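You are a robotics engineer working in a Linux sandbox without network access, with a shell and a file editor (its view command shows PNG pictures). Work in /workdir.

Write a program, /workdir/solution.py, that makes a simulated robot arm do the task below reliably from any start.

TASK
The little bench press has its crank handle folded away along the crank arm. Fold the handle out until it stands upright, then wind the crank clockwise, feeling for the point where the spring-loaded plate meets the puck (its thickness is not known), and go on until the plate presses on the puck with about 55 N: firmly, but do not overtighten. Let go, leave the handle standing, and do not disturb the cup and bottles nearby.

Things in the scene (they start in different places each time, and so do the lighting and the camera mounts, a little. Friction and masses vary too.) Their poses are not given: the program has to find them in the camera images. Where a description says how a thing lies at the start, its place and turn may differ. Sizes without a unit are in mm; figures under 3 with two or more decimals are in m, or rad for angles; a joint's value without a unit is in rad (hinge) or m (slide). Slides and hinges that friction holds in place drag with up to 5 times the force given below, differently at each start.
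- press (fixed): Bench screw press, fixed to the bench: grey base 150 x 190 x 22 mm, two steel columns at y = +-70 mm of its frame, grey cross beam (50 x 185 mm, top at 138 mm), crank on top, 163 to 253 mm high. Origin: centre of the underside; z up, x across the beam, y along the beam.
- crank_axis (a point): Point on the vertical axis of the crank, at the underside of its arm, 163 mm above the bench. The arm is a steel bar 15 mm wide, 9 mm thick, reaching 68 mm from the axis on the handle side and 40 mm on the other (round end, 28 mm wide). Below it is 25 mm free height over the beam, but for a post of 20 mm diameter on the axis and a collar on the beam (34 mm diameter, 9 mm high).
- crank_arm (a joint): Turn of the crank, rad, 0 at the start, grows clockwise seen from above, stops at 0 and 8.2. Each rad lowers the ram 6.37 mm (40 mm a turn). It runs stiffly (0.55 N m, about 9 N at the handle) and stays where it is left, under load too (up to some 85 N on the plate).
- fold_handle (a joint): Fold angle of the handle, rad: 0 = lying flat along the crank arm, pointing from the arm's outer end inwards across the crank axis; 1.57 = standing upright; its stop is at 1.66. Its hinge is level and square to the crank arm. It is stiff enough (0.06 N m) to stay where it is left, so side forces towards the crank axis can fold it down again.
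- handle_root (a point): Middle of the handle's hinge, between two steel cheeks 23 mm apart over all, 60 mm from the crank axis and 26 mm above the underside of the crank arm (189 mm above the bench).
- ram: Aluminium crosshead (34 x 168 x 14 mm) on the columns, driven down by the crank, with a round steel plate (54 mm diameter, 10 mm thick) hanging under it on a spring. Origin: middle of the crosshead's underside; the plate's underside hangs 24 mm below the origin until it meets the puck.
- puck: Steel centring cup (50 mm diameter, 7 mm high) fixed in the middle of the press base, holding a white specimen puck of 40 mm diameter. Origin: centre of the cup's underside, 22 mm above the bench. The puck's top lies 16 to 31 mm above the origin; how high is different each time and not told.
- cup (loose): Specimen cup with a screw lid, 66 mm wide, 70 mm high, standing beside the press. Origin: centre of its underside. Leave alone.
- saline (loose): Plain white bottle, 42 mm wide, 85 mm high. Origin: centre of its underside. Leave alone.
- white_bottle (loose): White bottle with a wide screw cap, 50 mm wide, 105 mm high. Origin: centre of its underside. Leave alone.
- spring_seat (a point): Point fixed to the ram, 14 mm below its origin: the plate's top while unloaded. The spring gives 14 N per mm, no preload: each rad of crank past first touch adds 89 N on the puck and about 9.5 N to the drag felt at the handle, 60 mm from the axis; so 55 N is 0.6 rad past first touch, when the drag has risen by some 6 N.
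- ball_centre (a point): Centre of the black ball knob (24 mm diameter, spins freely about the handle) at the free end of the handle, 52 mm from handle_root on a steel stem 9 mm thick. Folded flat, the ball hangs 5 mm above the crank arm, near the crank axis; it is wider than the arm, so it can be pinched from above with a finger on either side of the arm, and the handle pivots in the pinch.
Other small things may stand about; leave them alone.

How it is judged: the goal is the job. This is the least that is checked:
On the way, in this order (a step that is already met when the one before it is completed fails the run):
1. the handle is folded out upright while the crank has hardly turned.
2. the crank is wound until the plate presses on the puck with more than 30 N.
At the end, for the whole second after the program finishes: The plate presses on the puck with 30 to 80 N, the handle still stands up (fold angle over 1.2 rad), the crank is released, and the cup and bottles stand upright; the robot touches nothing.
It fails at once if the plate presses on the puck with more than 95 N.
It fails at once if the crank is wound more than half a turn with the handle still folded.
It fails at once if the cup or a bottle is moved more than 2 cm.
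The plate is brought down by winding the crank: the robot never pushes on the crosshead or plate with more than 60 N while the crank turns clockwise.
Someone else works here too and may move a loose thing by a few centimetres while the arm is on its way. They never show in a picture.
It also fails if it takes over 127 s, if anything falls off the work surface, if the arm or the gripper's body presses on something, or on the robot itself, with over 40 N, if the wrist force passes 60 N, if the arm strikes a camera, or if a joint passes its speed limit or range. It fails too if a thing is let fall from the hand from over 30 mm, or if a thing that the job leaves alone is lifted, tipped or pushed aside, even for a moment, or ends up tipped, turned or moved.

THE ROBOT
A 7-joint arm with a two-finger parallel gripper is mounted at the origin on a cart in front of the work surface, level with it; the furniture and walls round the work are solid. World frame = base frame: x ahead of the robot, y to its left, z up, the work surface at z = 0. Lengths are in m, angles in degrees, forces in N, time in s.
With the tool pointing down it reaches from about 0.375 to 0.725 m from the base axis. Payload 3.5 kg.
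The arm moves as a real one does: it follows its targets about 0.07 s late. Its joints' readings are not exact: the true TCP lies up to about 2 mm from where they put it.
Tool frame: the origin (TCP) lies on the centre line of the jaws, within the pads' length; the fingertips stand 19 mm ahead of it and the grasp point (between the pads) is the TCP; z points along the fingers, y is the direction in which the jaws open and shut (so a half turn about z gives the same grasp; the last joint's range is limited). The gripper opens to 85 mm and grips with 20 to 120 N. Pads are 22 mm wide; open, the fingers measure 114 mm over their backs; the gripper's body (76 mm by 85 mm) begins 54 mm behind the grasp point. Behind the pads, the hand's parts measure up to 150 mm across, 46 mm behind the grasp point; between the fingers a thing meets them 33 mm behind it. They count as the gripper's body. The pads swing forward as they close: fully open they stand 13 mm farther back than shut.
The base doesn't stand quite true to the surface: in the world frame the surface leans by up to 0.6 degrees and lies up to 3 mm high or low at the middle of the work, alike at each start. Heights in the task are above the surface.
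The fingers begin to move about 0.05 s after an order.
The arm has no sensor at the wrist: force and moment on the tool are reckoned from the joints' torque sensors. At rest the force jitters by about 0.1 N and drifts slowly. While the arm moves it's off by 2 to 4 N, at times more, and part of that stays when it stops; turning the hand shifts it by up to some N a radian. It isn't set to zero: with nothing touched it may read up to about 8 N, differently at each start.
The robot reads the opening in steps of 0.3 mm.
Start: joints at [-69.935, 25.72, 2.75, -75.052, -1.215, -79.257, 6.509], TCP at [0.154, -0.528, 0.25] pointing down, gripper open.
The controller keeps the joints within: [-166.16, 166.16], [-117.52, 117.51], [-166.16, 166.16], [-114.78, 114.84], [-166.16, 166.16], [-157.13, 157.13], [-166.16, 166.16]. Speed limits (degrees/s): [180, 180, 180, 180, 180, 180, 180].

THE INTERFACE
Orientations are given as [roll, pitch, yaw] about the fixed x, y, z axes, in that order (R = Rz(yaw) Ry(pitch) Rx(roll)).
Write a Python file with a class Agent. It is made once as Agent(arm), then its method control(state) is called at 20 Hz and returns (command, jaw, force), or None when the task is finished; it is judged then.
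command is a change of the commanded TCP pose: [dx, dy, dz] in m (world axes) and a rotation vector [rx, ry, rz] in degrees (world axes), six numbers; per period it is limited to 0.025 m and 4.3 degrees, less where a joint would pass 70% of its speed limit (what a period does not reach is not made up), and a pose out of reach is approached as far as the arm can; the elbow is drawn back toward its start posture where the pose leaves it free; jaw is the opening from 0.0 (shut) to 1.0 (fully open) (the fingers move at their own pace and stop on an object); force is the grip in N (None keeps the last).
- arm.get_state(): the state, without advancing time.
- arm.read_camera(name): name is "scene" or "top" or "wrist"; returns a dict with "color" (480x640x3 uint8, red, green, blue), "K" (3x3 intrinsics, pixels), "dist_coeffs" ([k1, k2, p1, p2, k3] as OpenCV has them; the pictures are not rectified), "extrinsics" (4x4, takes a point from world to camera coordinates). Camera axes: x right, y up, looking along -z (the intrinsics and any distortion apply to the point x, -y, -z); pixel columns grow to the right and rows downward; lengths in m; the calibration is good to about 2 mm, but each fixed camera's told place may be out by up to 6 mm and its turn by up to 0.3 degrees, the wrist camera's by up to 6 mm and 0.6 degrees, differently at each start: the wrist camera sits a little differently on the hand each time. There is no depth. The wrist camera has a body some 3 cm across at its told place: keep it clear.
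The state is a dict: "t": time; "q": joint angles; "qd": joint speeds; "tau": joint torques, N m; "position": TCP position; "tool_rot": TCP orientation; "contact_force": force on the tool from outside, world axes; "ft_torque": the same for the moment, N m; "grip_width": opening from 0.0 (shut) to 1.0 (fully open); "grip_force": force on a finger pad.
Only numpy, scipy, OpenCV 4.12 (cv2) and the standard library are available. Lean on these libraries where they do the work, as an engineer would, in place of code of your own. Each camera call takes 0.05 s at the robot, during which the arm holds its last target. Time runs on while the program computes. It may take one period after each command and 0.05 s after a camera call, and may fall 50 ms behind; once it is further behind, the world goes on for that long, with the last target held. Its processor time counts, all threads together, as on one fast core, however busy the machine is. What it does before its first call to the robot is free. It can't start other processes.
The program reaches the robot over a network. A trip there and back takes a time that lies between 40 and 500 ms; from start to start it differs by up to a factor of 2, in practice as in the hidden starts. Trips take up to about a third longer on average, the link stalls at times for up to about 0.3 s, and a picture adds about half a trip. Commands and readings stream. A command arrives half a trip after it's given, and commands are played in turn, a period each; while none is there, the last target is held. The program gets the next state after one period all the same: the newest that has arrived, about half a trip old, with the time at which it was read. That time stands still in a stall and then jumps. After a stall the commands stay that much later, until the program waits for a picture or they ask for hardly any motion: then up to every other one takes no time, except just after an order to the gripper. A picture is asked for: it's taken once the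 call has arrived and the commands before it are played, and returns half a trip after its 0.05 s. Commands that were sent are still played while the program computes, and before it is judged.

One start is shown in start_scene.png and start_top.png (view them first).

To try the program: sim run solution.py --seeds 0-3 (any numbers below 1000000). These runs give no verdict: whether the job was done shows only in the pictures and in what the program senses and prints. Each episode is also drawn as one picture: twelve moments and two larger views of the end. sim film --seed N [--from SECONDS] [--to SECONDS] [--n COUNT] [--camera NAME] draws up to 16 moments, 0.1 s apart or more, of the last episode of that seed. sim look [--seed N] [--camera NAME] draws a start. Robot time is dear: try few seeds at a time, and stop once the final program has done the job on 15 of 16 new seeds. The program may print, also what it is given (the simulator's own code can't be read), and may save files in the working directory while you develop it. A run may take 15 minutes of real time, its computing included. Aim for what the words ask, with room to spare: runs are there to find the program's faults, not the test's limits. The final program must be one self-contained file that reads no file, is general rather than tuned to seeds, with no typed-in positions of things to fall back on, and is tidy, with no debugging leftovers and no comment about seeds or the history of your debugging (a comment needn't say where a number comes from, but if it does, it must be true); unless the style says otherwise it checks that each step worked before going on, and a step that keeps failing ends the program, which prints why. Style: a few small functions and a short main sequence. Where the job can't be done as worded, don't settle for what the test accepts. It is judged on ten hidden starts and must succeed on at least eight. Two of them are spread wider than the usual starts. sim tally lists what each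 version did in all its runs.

View /workdir/start_scene.png

View /workdir/start_top.png

```bash
cd /workdir; ls -la; sim --help; sim run --help; sim look --help; sim film --help; nproc; python3 -V
```

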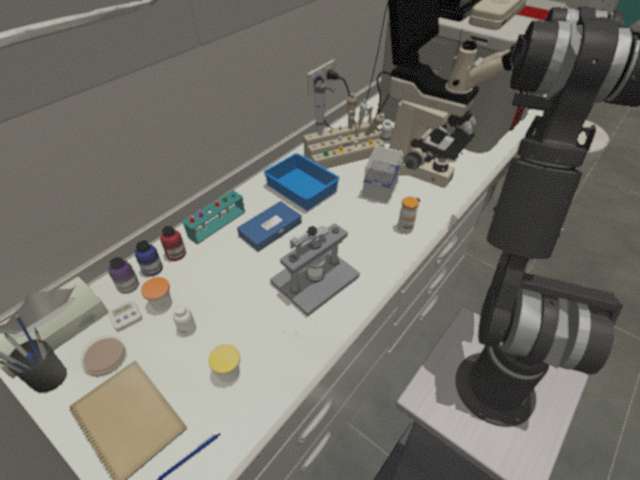

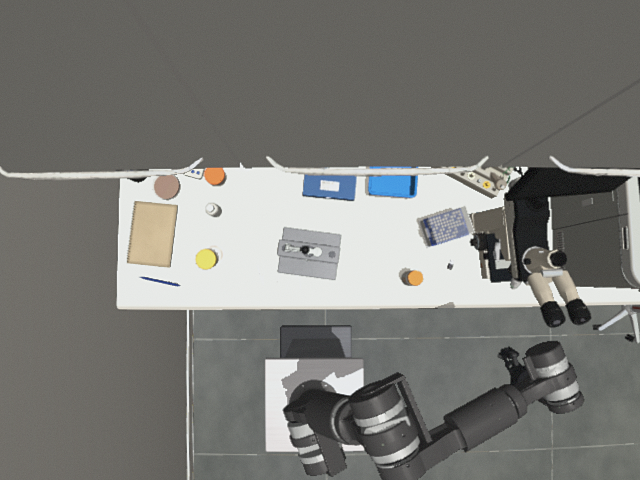

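```text
total 952
drwxr-xr-x  3 agent agent   4096 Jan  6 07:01 .
drwxr-xr-x 23 root  root    4096 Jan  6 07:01 ..
drwxr-xr-x  2 agent agent   4096 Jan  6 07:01 pics
-rw-r--r--  1 agent agent 520167 Jan  1  1970 start_scene.png
-rw-r--r--  1 agent agent 442262 Jan  1  1970 start_top.png
usage: sim [-h] {run,look,film,tally} ...

positional arguments:
  {run,look,film,tally}

options:
  -h, --help            show this help message and exit
usage: sim run [-h] [--seeds SEEDS] [--film] program

positional arguments:
  program

options:
  -h, --help     show this help message and exit
  --seeds SEEDS
  --film
usage: sim look [-h] [--seed SEED] [--camera CAMERA]

options:
  -h, --help       show this help message and exit
  --seed SEED
  --camera CAMERA
usage: sim film [-h] [--seed SEED] [--from START] [--to STOP] [--n N]
                [--camera CAMERA]

options:
  -h, --help       show this help message and exit
  --seed SEED
  --from START
  --to STOP
  --n N
  --camera CAMERA
4
Python 3.13.15
```

```bash
cd /workdir; for s in 1 2 3; do sim look --seed $s --camera top; done; sim look --seed 1 --camera wrist; sim look --seed 1; ls pics; sim tally
```

```text
picture: /workdir/pics/look_1.png
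picture: /workdir/pics/look_2.png
picture: /workdir/pics/look_3.png
picture: /workdir/pics/look_4.png
picture: /workdir/pics/look_5.png
look_1.png
look_2.png
look_3.png
look_4.png
look_5.png
no runs yet
```

```bash
cd /workdir; cat > probe.py <<'E'
import numpy as np, cv2, pickle, time
class Agent:
    def __init__(s, arm):
        s.arm=arm
    def control(s, st):
        np.set_printoptions(precision=4, suppress=True)
        print(st)
        d={}
        for n in ("scene","top","wrist"):
            c=s.arm.read_camera(n); d[n]=c
            print(n,c['K'],c['dist_coeffs'],c['extrinsics'],np.linalg.inv(c['extrinsics'])[:3,3], s.arm.get_state()['t'], list(c))
        pickle.dump((st,d),open('data/p_%d.pkl'%int(time.time()*10),'wb'))
        return None
E
mkdir -p data; sim run probe.py --seeds 0-5 > probe.log; head -90 probe.log; ls data
python3 -c "
import cv2,numpy as np
ims=[cv2.imread(f'pics/look_{i}.png') for i in range(1,6)]
print([i.shape for i in ims])
cv2.imwrite('m.png',np.vstack([np.hstack(ims[:2]),np.hstack(ims[2:4])]))"
```

View /workdir/m.png

```text
seed 0: ran (3.34 s)
  peaks (forces smoothed over 0.04 s; joint_speed as a share of its limit): {'wrist_N': 0.08, 'joint_speed': 0.0}
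  printed:
    {'t': 0.0, 'q': array([-69.8226,  25.7224,   2.891 , -75.1935,  -1.0068, -79.2116,
             6.5595]), 'qd': array([ 0.1352, -0.0247, -0.0392,  0.0075, -0.0246,  0.0661,  0.0117]), 'tau': array([ -1.5908, -41.4839,  -3.4767,  15.226 ,  -2.0432,   0.256 ,
             0.1359]), 'position': array([ 0.157 , -0.5264,  0.2491]), 'tool_rot': array([-179.7472,    0.1262,  -73.5869]), 'contact_force': array([ 1.9347,  1.5246, -2.4137]), 'ft_torque': array([ 0.257 , -0.2146,  0.07  ]), 'grip_force': 0.0, 'grip_width': 1.0011709601873535}
    scene [[423.7596   0.     320.0889]
     [  0.     423.7596 244.4753]
     [  0.       0.       1.    ]] [0.0218 0.     0.     0.     0.    ] [[-0.8115 -0.5839 -0.0246  0.3655]
     [ 0.397  -0.5816  0.7101 -0.3011]
     [-0.4289  0.5664  0.7037 -0.9102]
     [ 0.      0.      0.      1.    ]] [0.0257 0.5539 0.8633] 0.4833 ['color', 'K', 'dist_coeffs', 'extrinsics']
    top [[451.5852   0.     316.2969]
     [  0.     451.5852 242.8891]
     [  0.       0.       1.    ]] [-0.0791  0.      0.      0.      0.    ] [[ 0.0027 -1.     -0.0007 -0.0035]
     [ 0.9975  0.0026  0.0711 -0.5119]
     [-0.0711 -0.0009  0.9975 -1.442 ]
     [ 0.      0.      0.      1.    ]] [ 0.4081 -0.0035  1.4747] 1.1583 ['color', 'K', 'dist_coeffs', 'extrinsics']
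    wrist [[440.3268   0.     315.8436]
     [  0.     440.3268 239.7903]
     [  0.       0.       1.    ]] [-0.0571  0.      0.      0.      0.    ] [[-0.9591 -0.2829 -0.0053  0.0146]
     [ 0.2742 -0.9246 -0.2646 -0.4972]
     [ 0.0699 -0.2552  0.9644 -0.5214]
     [ 0.      0.      0.      1.    ]] [ 0.1868 -0.5886  0.3713] 1.775 ['color', 'K', 'dist_coeffs', 'extrinsics']
seed 1: ran (2.93 s)
  peaks (forces smoothed over 0.04 s; joint_speed as a share of its limit): {'wrist_N': 0.08, 'joint_speed': 0.0}
  printed:
    {'t': 0.0, 'q': array([-69.8224,  25.7226,   2.8908, -75.1937,  -1.0068, -79.2111,
             6.5592]), 'qd': array([ 0.1402, -0.012 ,  0.026 ,  0.0371, -0.0203,  0.0402,  0.0215]), 'tau': array([  0.4533, -40.8127,  -1.8721,  13.7529,  -0.998 ,  -0.3726,
             0.0296]), 'position': array([ 0.157 , -0.5264,  0.2491]), 'tool_rot': array([-179.7472,    0.1261,  -73.5866]), 'contact_force': array([-0.3791, -3.0177, -0.6646]), 'ft_torque': array([-0.0193,  0.0048, -0.0317]), 'grip_force': 0.0, 'grip_width': 1.0011709601873535}
    scene [[423.7596   0.     320.0889]
     [  0.     423.7596 244.4753]
     [  0.       0.       1.    ]] [0.0218 0.     0.     0.     0.    ] [[-0.7784 -0.6277 -0.0102  0.4007]
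     [ 0.436  -0.5523  0.7105 -0.3176]
     [-0.4517  0.5486  0.7036 -0.9044]
     [ 0.      0.      0.      1.    ]] [0.0419 0.5723 0.8661] 0.3917 ['color', 'K', 'dist_coeffs', 'extrinsics']
    top [[451.5852   0.     316.2969]
     [  0.     451.5852 242.8891]
     [  0.       0.       1.    ]] [-0.0791  0.      0.      0.      0.    ] [[-0.0193 -0.9998  0.0032 -0.011 ]
     [ 0.9987 -0.0192  0.0471 -0.4768]
     [-0.047   0.0041  0.9989 -1.4493]
     [ 0.      0.      0.      1.    ]] [ 0.4079 -0.0142  1.4702] 0.875 ['color', 'K', 'dist_coeffs', 'extrinsics']
    wrist [[440.3268   0.     315.8436]
     [  0.     440.3268 239.7903]
     [  0.       0.       1.    ]] [-0.0571  0.      0.      0.      0.    ] [[-0.9591 -0.2829 -0.0053  0.0146]
     [ 0.2742 -0.9246 -0.2646 -0.4972]
     [ 0.0699 -0.2552  0.9644 -0.5214]
     [ 0.      0.      0.      1.    ]] [ 0.1868 -0.5886  0.3713] 1.375 ['color', 'K', 'dist_coeffs', 'extrinsics']
seed 2: ran (3.23 s)
  peaks (forces smoothed over 0.04 s; joint_speed as a share of its limit): {'wrist_N': 0.08, 'joint_speed': 0.0}
  printed:
    {'t': 0.0, 'q': array([-69.8221,  25.7226,   2.8909, -75.1935,  -1.007 , -79.2109,
             6.5593]), 'qd': array([ 0.1908,  0.0016,  0.0096, -0.0174, -0.0245,  0.0227,  0.0109]), 'tau': array([ -0.1838, -41.4033,  -2.438 ,  14.9284,  -1.5765,  -0.0086,
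            -0.019 ]), 'position': array([ 0.157 , -0.5264,  0.2491]), 'tool_rot': array([-179.7473,    0.1257,  -73.5864]), 'contact_force': array([-0.1643,  0.1362, -2.4876]), 'ft_torque': array([ 0.0323, -0.1905, -0.0143]), 'grip_force': 0.0, 'grip_width': 1.0011709601873535}
    scene [[423.7596   0.     320.0889]
     [  0.     423.7596 244.4753]
     [  0.       0.       1.    ]] [0.0218 0.     0.     0.     0.    ] [[-0.7867 -0.6173 -0.0052  0.3628]
     [ 0.433  -0.5578  0.708  -0.3176]
     [-0.44    0.5547  0.7062 -0.9135]
     [ 0.      0.      0.      1.    ]] [0.021  0.5536 0.8719] 0.4083 ['color', 'K', 'dist_coeffs', 'extrinsics']
    top [[451.5852   0.     316.2969]
     [  0.     451.5852 242.8891]
     [  0.       0.       1.    ]] [-0.0791  0.      0.      0.      0.    ] [[-0.0294 -0.9995 -0.0072  0.0005]
     [ 0.9972 -0.0298  0.0685 -0.4962]
     [-0.0687 -0.0051  0.9976 -1.4685]
     [ 0.      0.      0.      1.    ]] [ 0.394  -0.0218  1.499 ] 1.1 ['color', 'K', 'dist_coeffs', 'extrinsics']
    wrist [[440.3268   0.     315.8436]
     [  0.     440.3268 239.7903]
     [  0.       0.       1.    ]] [-0.0571  0.      0.      0.      0.    ] [[-0.9591 -0.2829 -0.0053  0.0146]
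     [ 0.2742 -0.9246 -0.2646 -0.4972]
     [ 0.0699 -0.2552  0.9644 -0.5214]
     [ 0.      0.      0.      1.    ]] [ 0.1868 -0.5886  0.3713] 1.7333 ['color', 'K', 'dist_coeffs', 'extrinsics']
seed 3: ran (2.81 s)
  peaks (forces smoothed over 0.04 s; joint_speed as a share of its limit): {'wrist_N': 0.08, 'joint_speed': 0.0}
  printed:
    {'t': 0.0, 'q': array([-69.8223,  25.7226,   2.8907, -75.1936,  -1.0066, -79.2112,
             6.5593]), 'qd': array([ 0.1729,  0.0084, -0.0177, -0.0095, -0.0411, -0.0066,  0.0065]), 'tau': array([ -1.0394, -38.7685,  -2.8387,  13.2625,  -1.4268,   0.0673,
             0.1298]), 'position': array([ 0.157 , -0.5264,  0.2491]), 'tool_rot': array([-179.747 ,    0.126 ,  -73.5869]), 'contact_force': array([1.1952, 1.0315, 2.1358]), 'ft_torque': array([-0.0237, -0.086 ,  0.0497]), 'grip_force': 0.0, 'grip_width': 1.0011709601873535}
    scene [[423.7596   0.     320.0889]
     [  0.     423.7596 244.4753]
     [  0.       0.       1.    ]] [0.0218 0.     0.     0.     0.    ] [[-0.7734 -0.6338  0.0107  0.3725]
     [ 0.4532 -0.5411  0.7084 -0.3288]
     [-0.4432  0.5528  0.7057 -0.9173]
     [ 0.      0.      0.      1.    ]] [0.0306 0.5652 0.8762] 0.3667 ['color', 'K', 'dist_coeffs', 'extrinsics']
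    top [[451.5852   0.     316.2969]
     [  0.     451.5852 242.8891]
     [  0.       0.       1.    ]] [-0.0791  0.      0.      0.      0.    ] [[-0.0125 -0.9999 -0.0054 -0.0091]
     [ 0.9984 -0.0128  0.0546 -0.4905]
     [-0.0547 -0.0047  0.9985 -1.4694]
     [ 0.      0.      0.      1.    ]] [ 0.4092 -0.0222  1.494 ] 0.8083 ['color', 'K', 'dist_coeffs', 'extrinsics']
p_17992189039.pkl
p_17992189040.pkl
p_17992189043.pkl
p_17992189051.pkl
p_17992189114.pkl
p_17992189116.pkl
[(480, 640, 3), (480, 640, 3), (480, 640, 3), (480, 640, 3), (480, 640, 3)]
```

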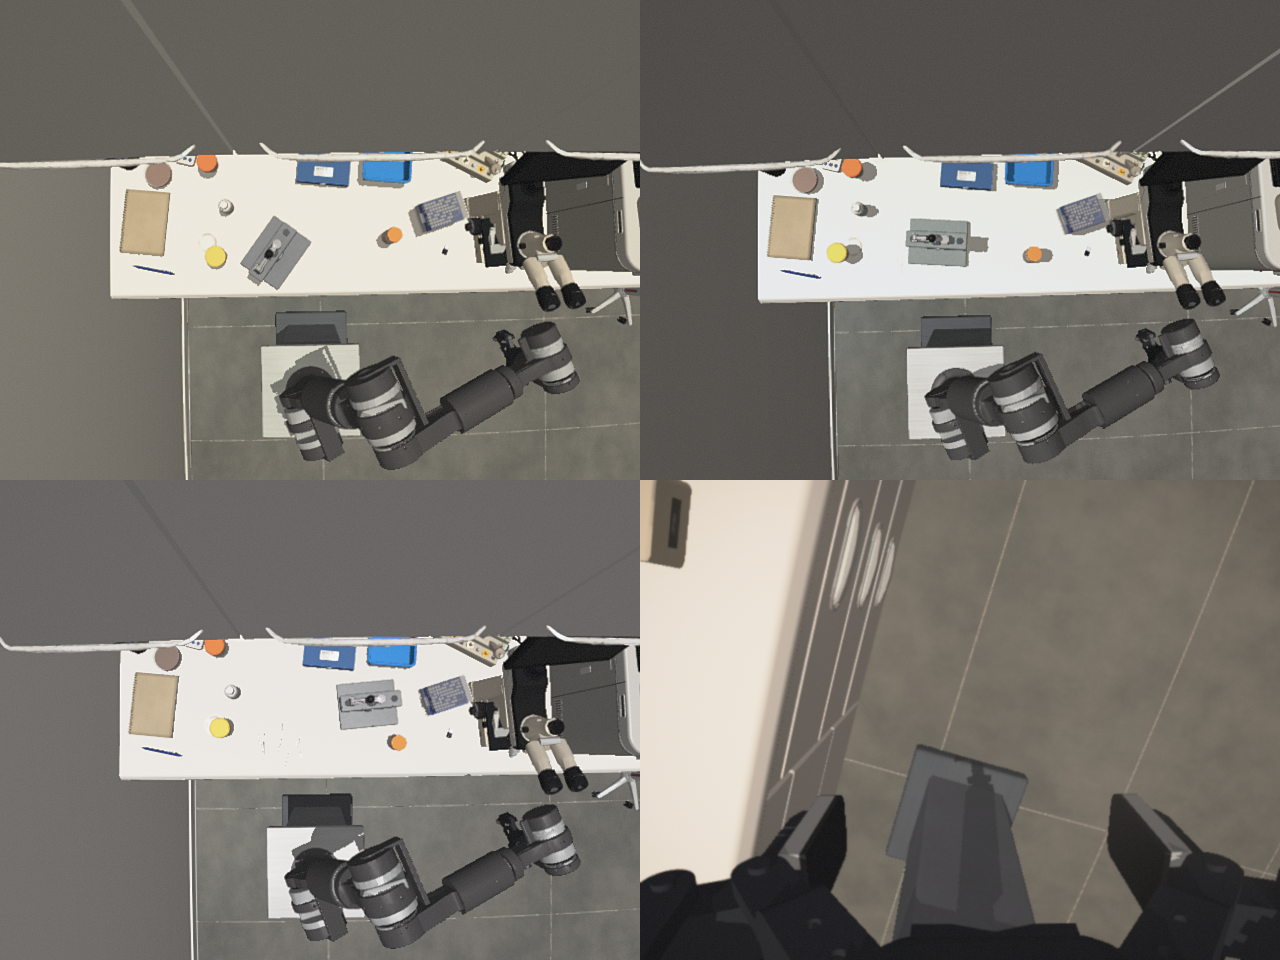

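```bash
cd /workdir; cat > zoom.py <<'E'
import cv2,numpy as np,glob,pickle
def proj(c,P):
    P=np.atleast_2d(P);p=(c['extrinsics'][:3,:3]@P.T).T+c['extrinsics'][:3,3];p=p*[1,-1,-1]
    return cv2.projectPoints(p,np.zeros(3),np.zeros(3),c['K'],np.array(c['dist_coeffs']))[0].reshape(-1,2)
rows=[]
for f in sorted(glob.glob('data/p_*.pkl')):
    st,d=pickle.load(open(f,'rb'))
    r=[]
    for n in('top','scene'):
        u,v=proj(d[n],[.53,-.02,.1])[0].astype(int)
        im=d[n]['color'][v-65:v+65,u-110:u+110,::-1]
        r.append(cv2.resize(im,None,fx=2.2,fy=2.2,interpolation=cv2.INTER_CUBIC))
    rows.append(np.hstack(r))
cv2.imwrite('m.png',np.hstack([np.vstack(rows[:3]),np.vstack(rows[3:])]))
E
python3 zoom.py; ls pics
```

View /workdir/m.png

```text
look_1.png
look_2.png
look_3.png
look_4.png
look_5.png
```

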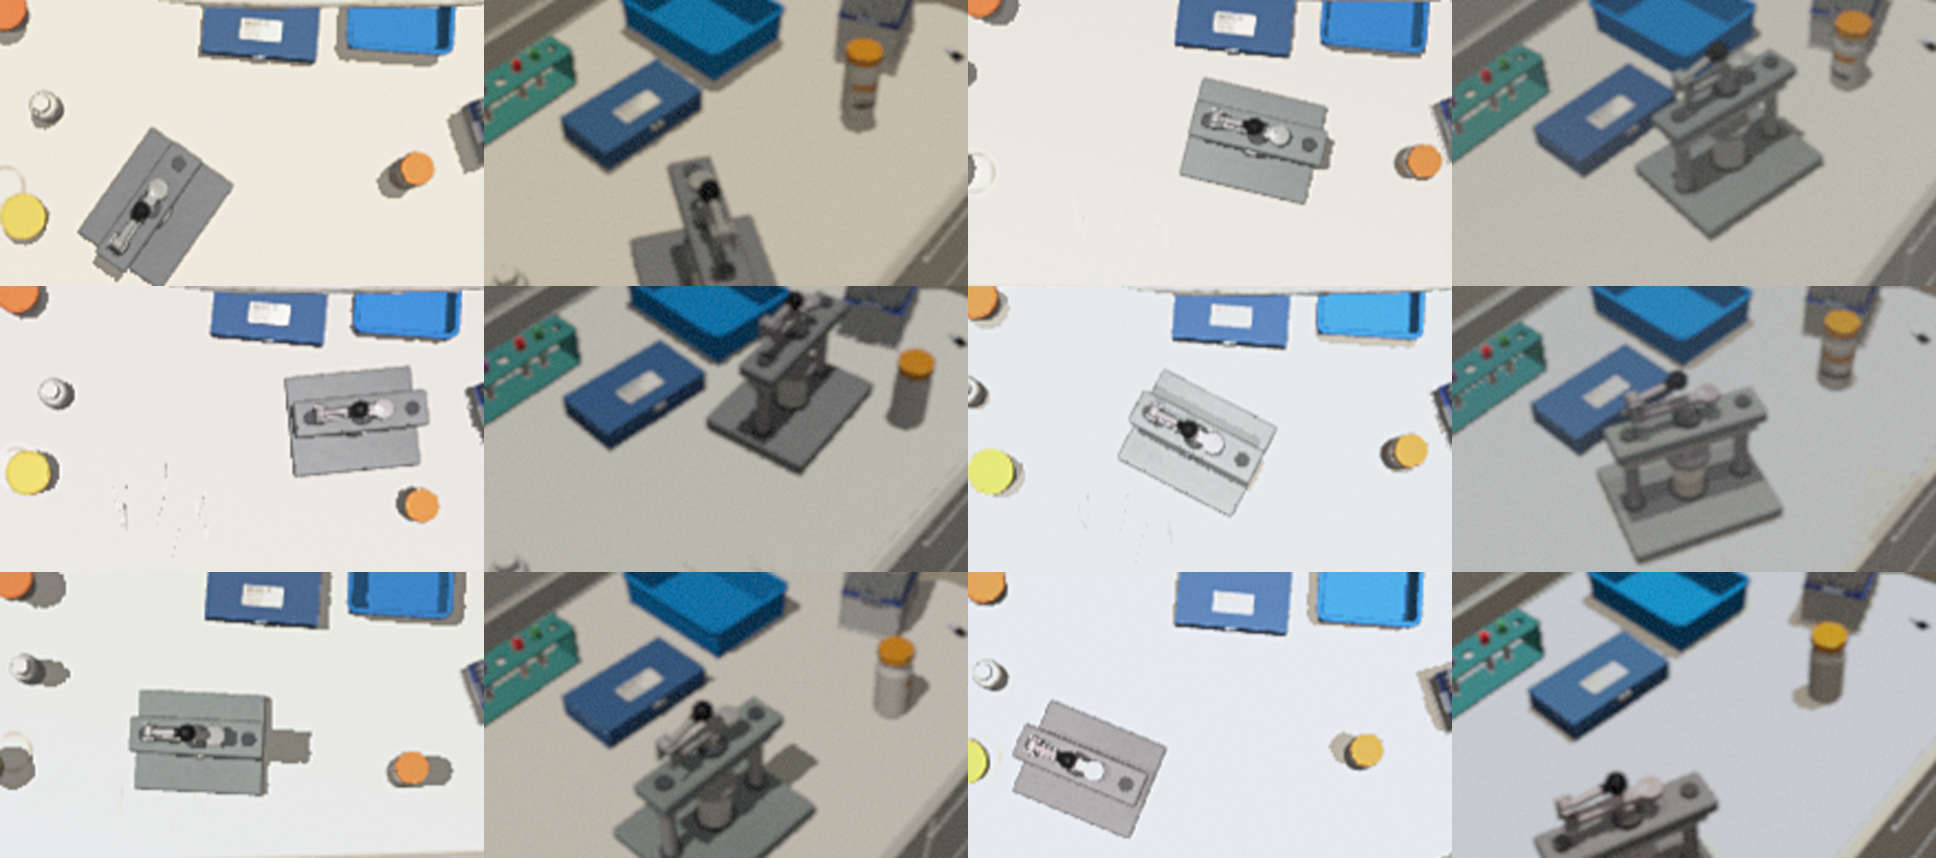

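```bash
cd /workdir; python3 -c "
import cv2,numpy as np,glob,pickle
fs=sorted(glob.glob('data/p_*.pkl'))
st,d=pickle.load(open(fs[3],'rb'))
for n in ('scene','top'): cv2.imwrite(n+'.png',cv2.resize(d[n]['color'][...,::-1],None,fx=2,fy=2,interpolation=cv2.INTER_CUBIC))
"
```

View /workdir/scene.png

View /workdir/top.png

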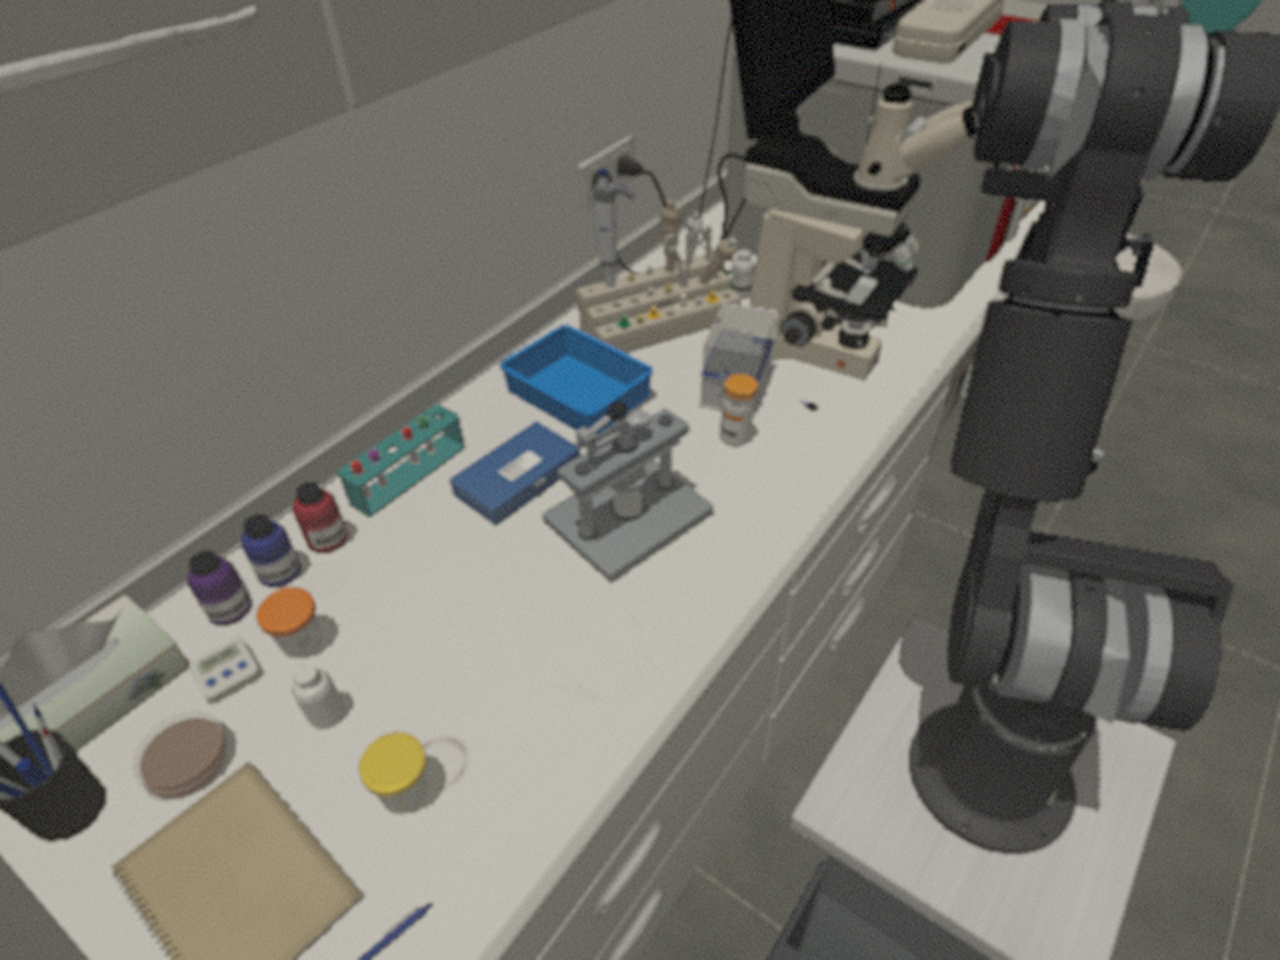

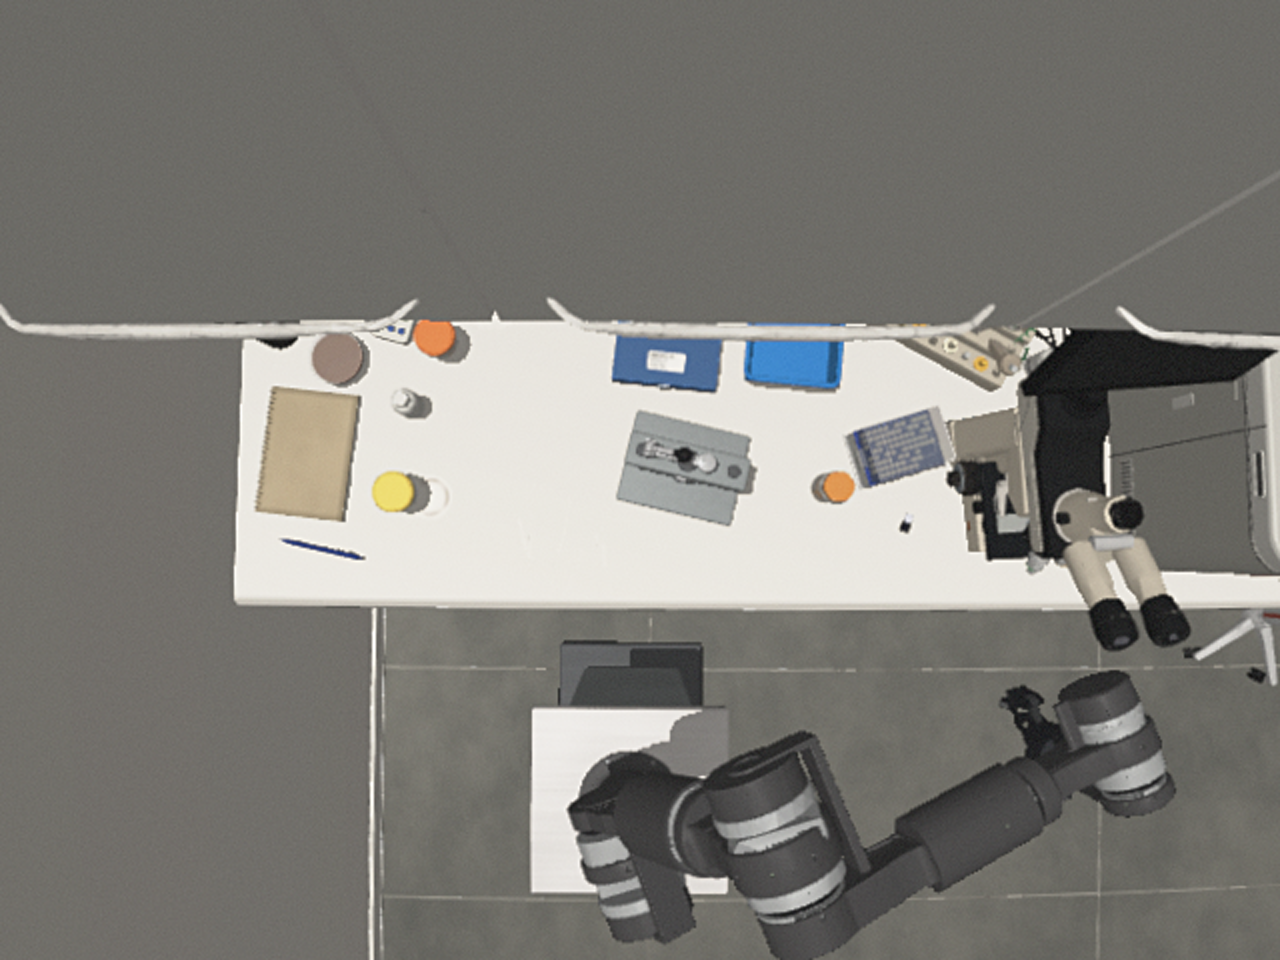

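```bash
cd /workdir; cat > tri.py <<'E'
import cv2,numpy as np,glob,pickle
np.set_printoptions(precision=3,suppress=True)
fs=sorted(glob.glob('data/p_*.pkl'))
st,d=pickle.load(open(fs[3],'rb'))
def ray(c,uv):
    x,y=cv2.undistortPoints(np.array([[uv]],float)/2,c['K'],np.array(c['dist_coeffs']))[0,0]
    T=np.linalg.inv(c['extrinsics']);v=T[:3,:3]@[x,-y,-1];return T[:3,3],v/np.linalg.norm(v)
def tri(a,b):
    rs=[ray(d['scene'],a),ray(d['top'],b)]
    M=[np.eye(3)-np.outer(v,v) for o,v in rs]
    p=np.linalg.solve(sum(M),sum(m@o for m,(o,v) in zip(M,rs)));return p,np.linalg.norm(M[0]@(p-rs[0][0]))
print('handle end',tri((253,11),(415,303)))
print('cab bottom',tri((353,110),(495,320)))
print('ball',tri((617,412),(683,455)))
print('mic top',tri((897,93),(1125,513)))
print('eyep',tri((975,118),(1113,625)))
print('knob',tri((795,328),(957,480)))
print('orange',tri((740,386),(838,487)))
print('elbow',tri((1110,90),(785,860)))
E
python3 tri.py
```

```text
handle end (array([0.624, 0.189, 0.69 ]), np.float64(0.0034300118318226166))
cab bottom (array([0.629, 0.129, 0.605]), np.float64(0.005447202314626662))
ball (array([ 0.54 , -0.077,  0.194]), np.float64(0.004168907684675896))
mic top (array([ 0.447, -0.589,  0.431]), np.float64(0.004918217245696739))
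eyep (array([ 0.324, -0.565,  0.433]), np.float64(0.004098599852602467))
knob (array([ 0.514, -0.511,  0.082]), np.float64(0.0038923867444165994))
orange (array([ 0.502, -0.32 ,  0.093]), np.float64(0.0035471096738833178))
elbow (array([ 0.125, -0.144,  0.631]), np.float64(0.00282607092862202))
```

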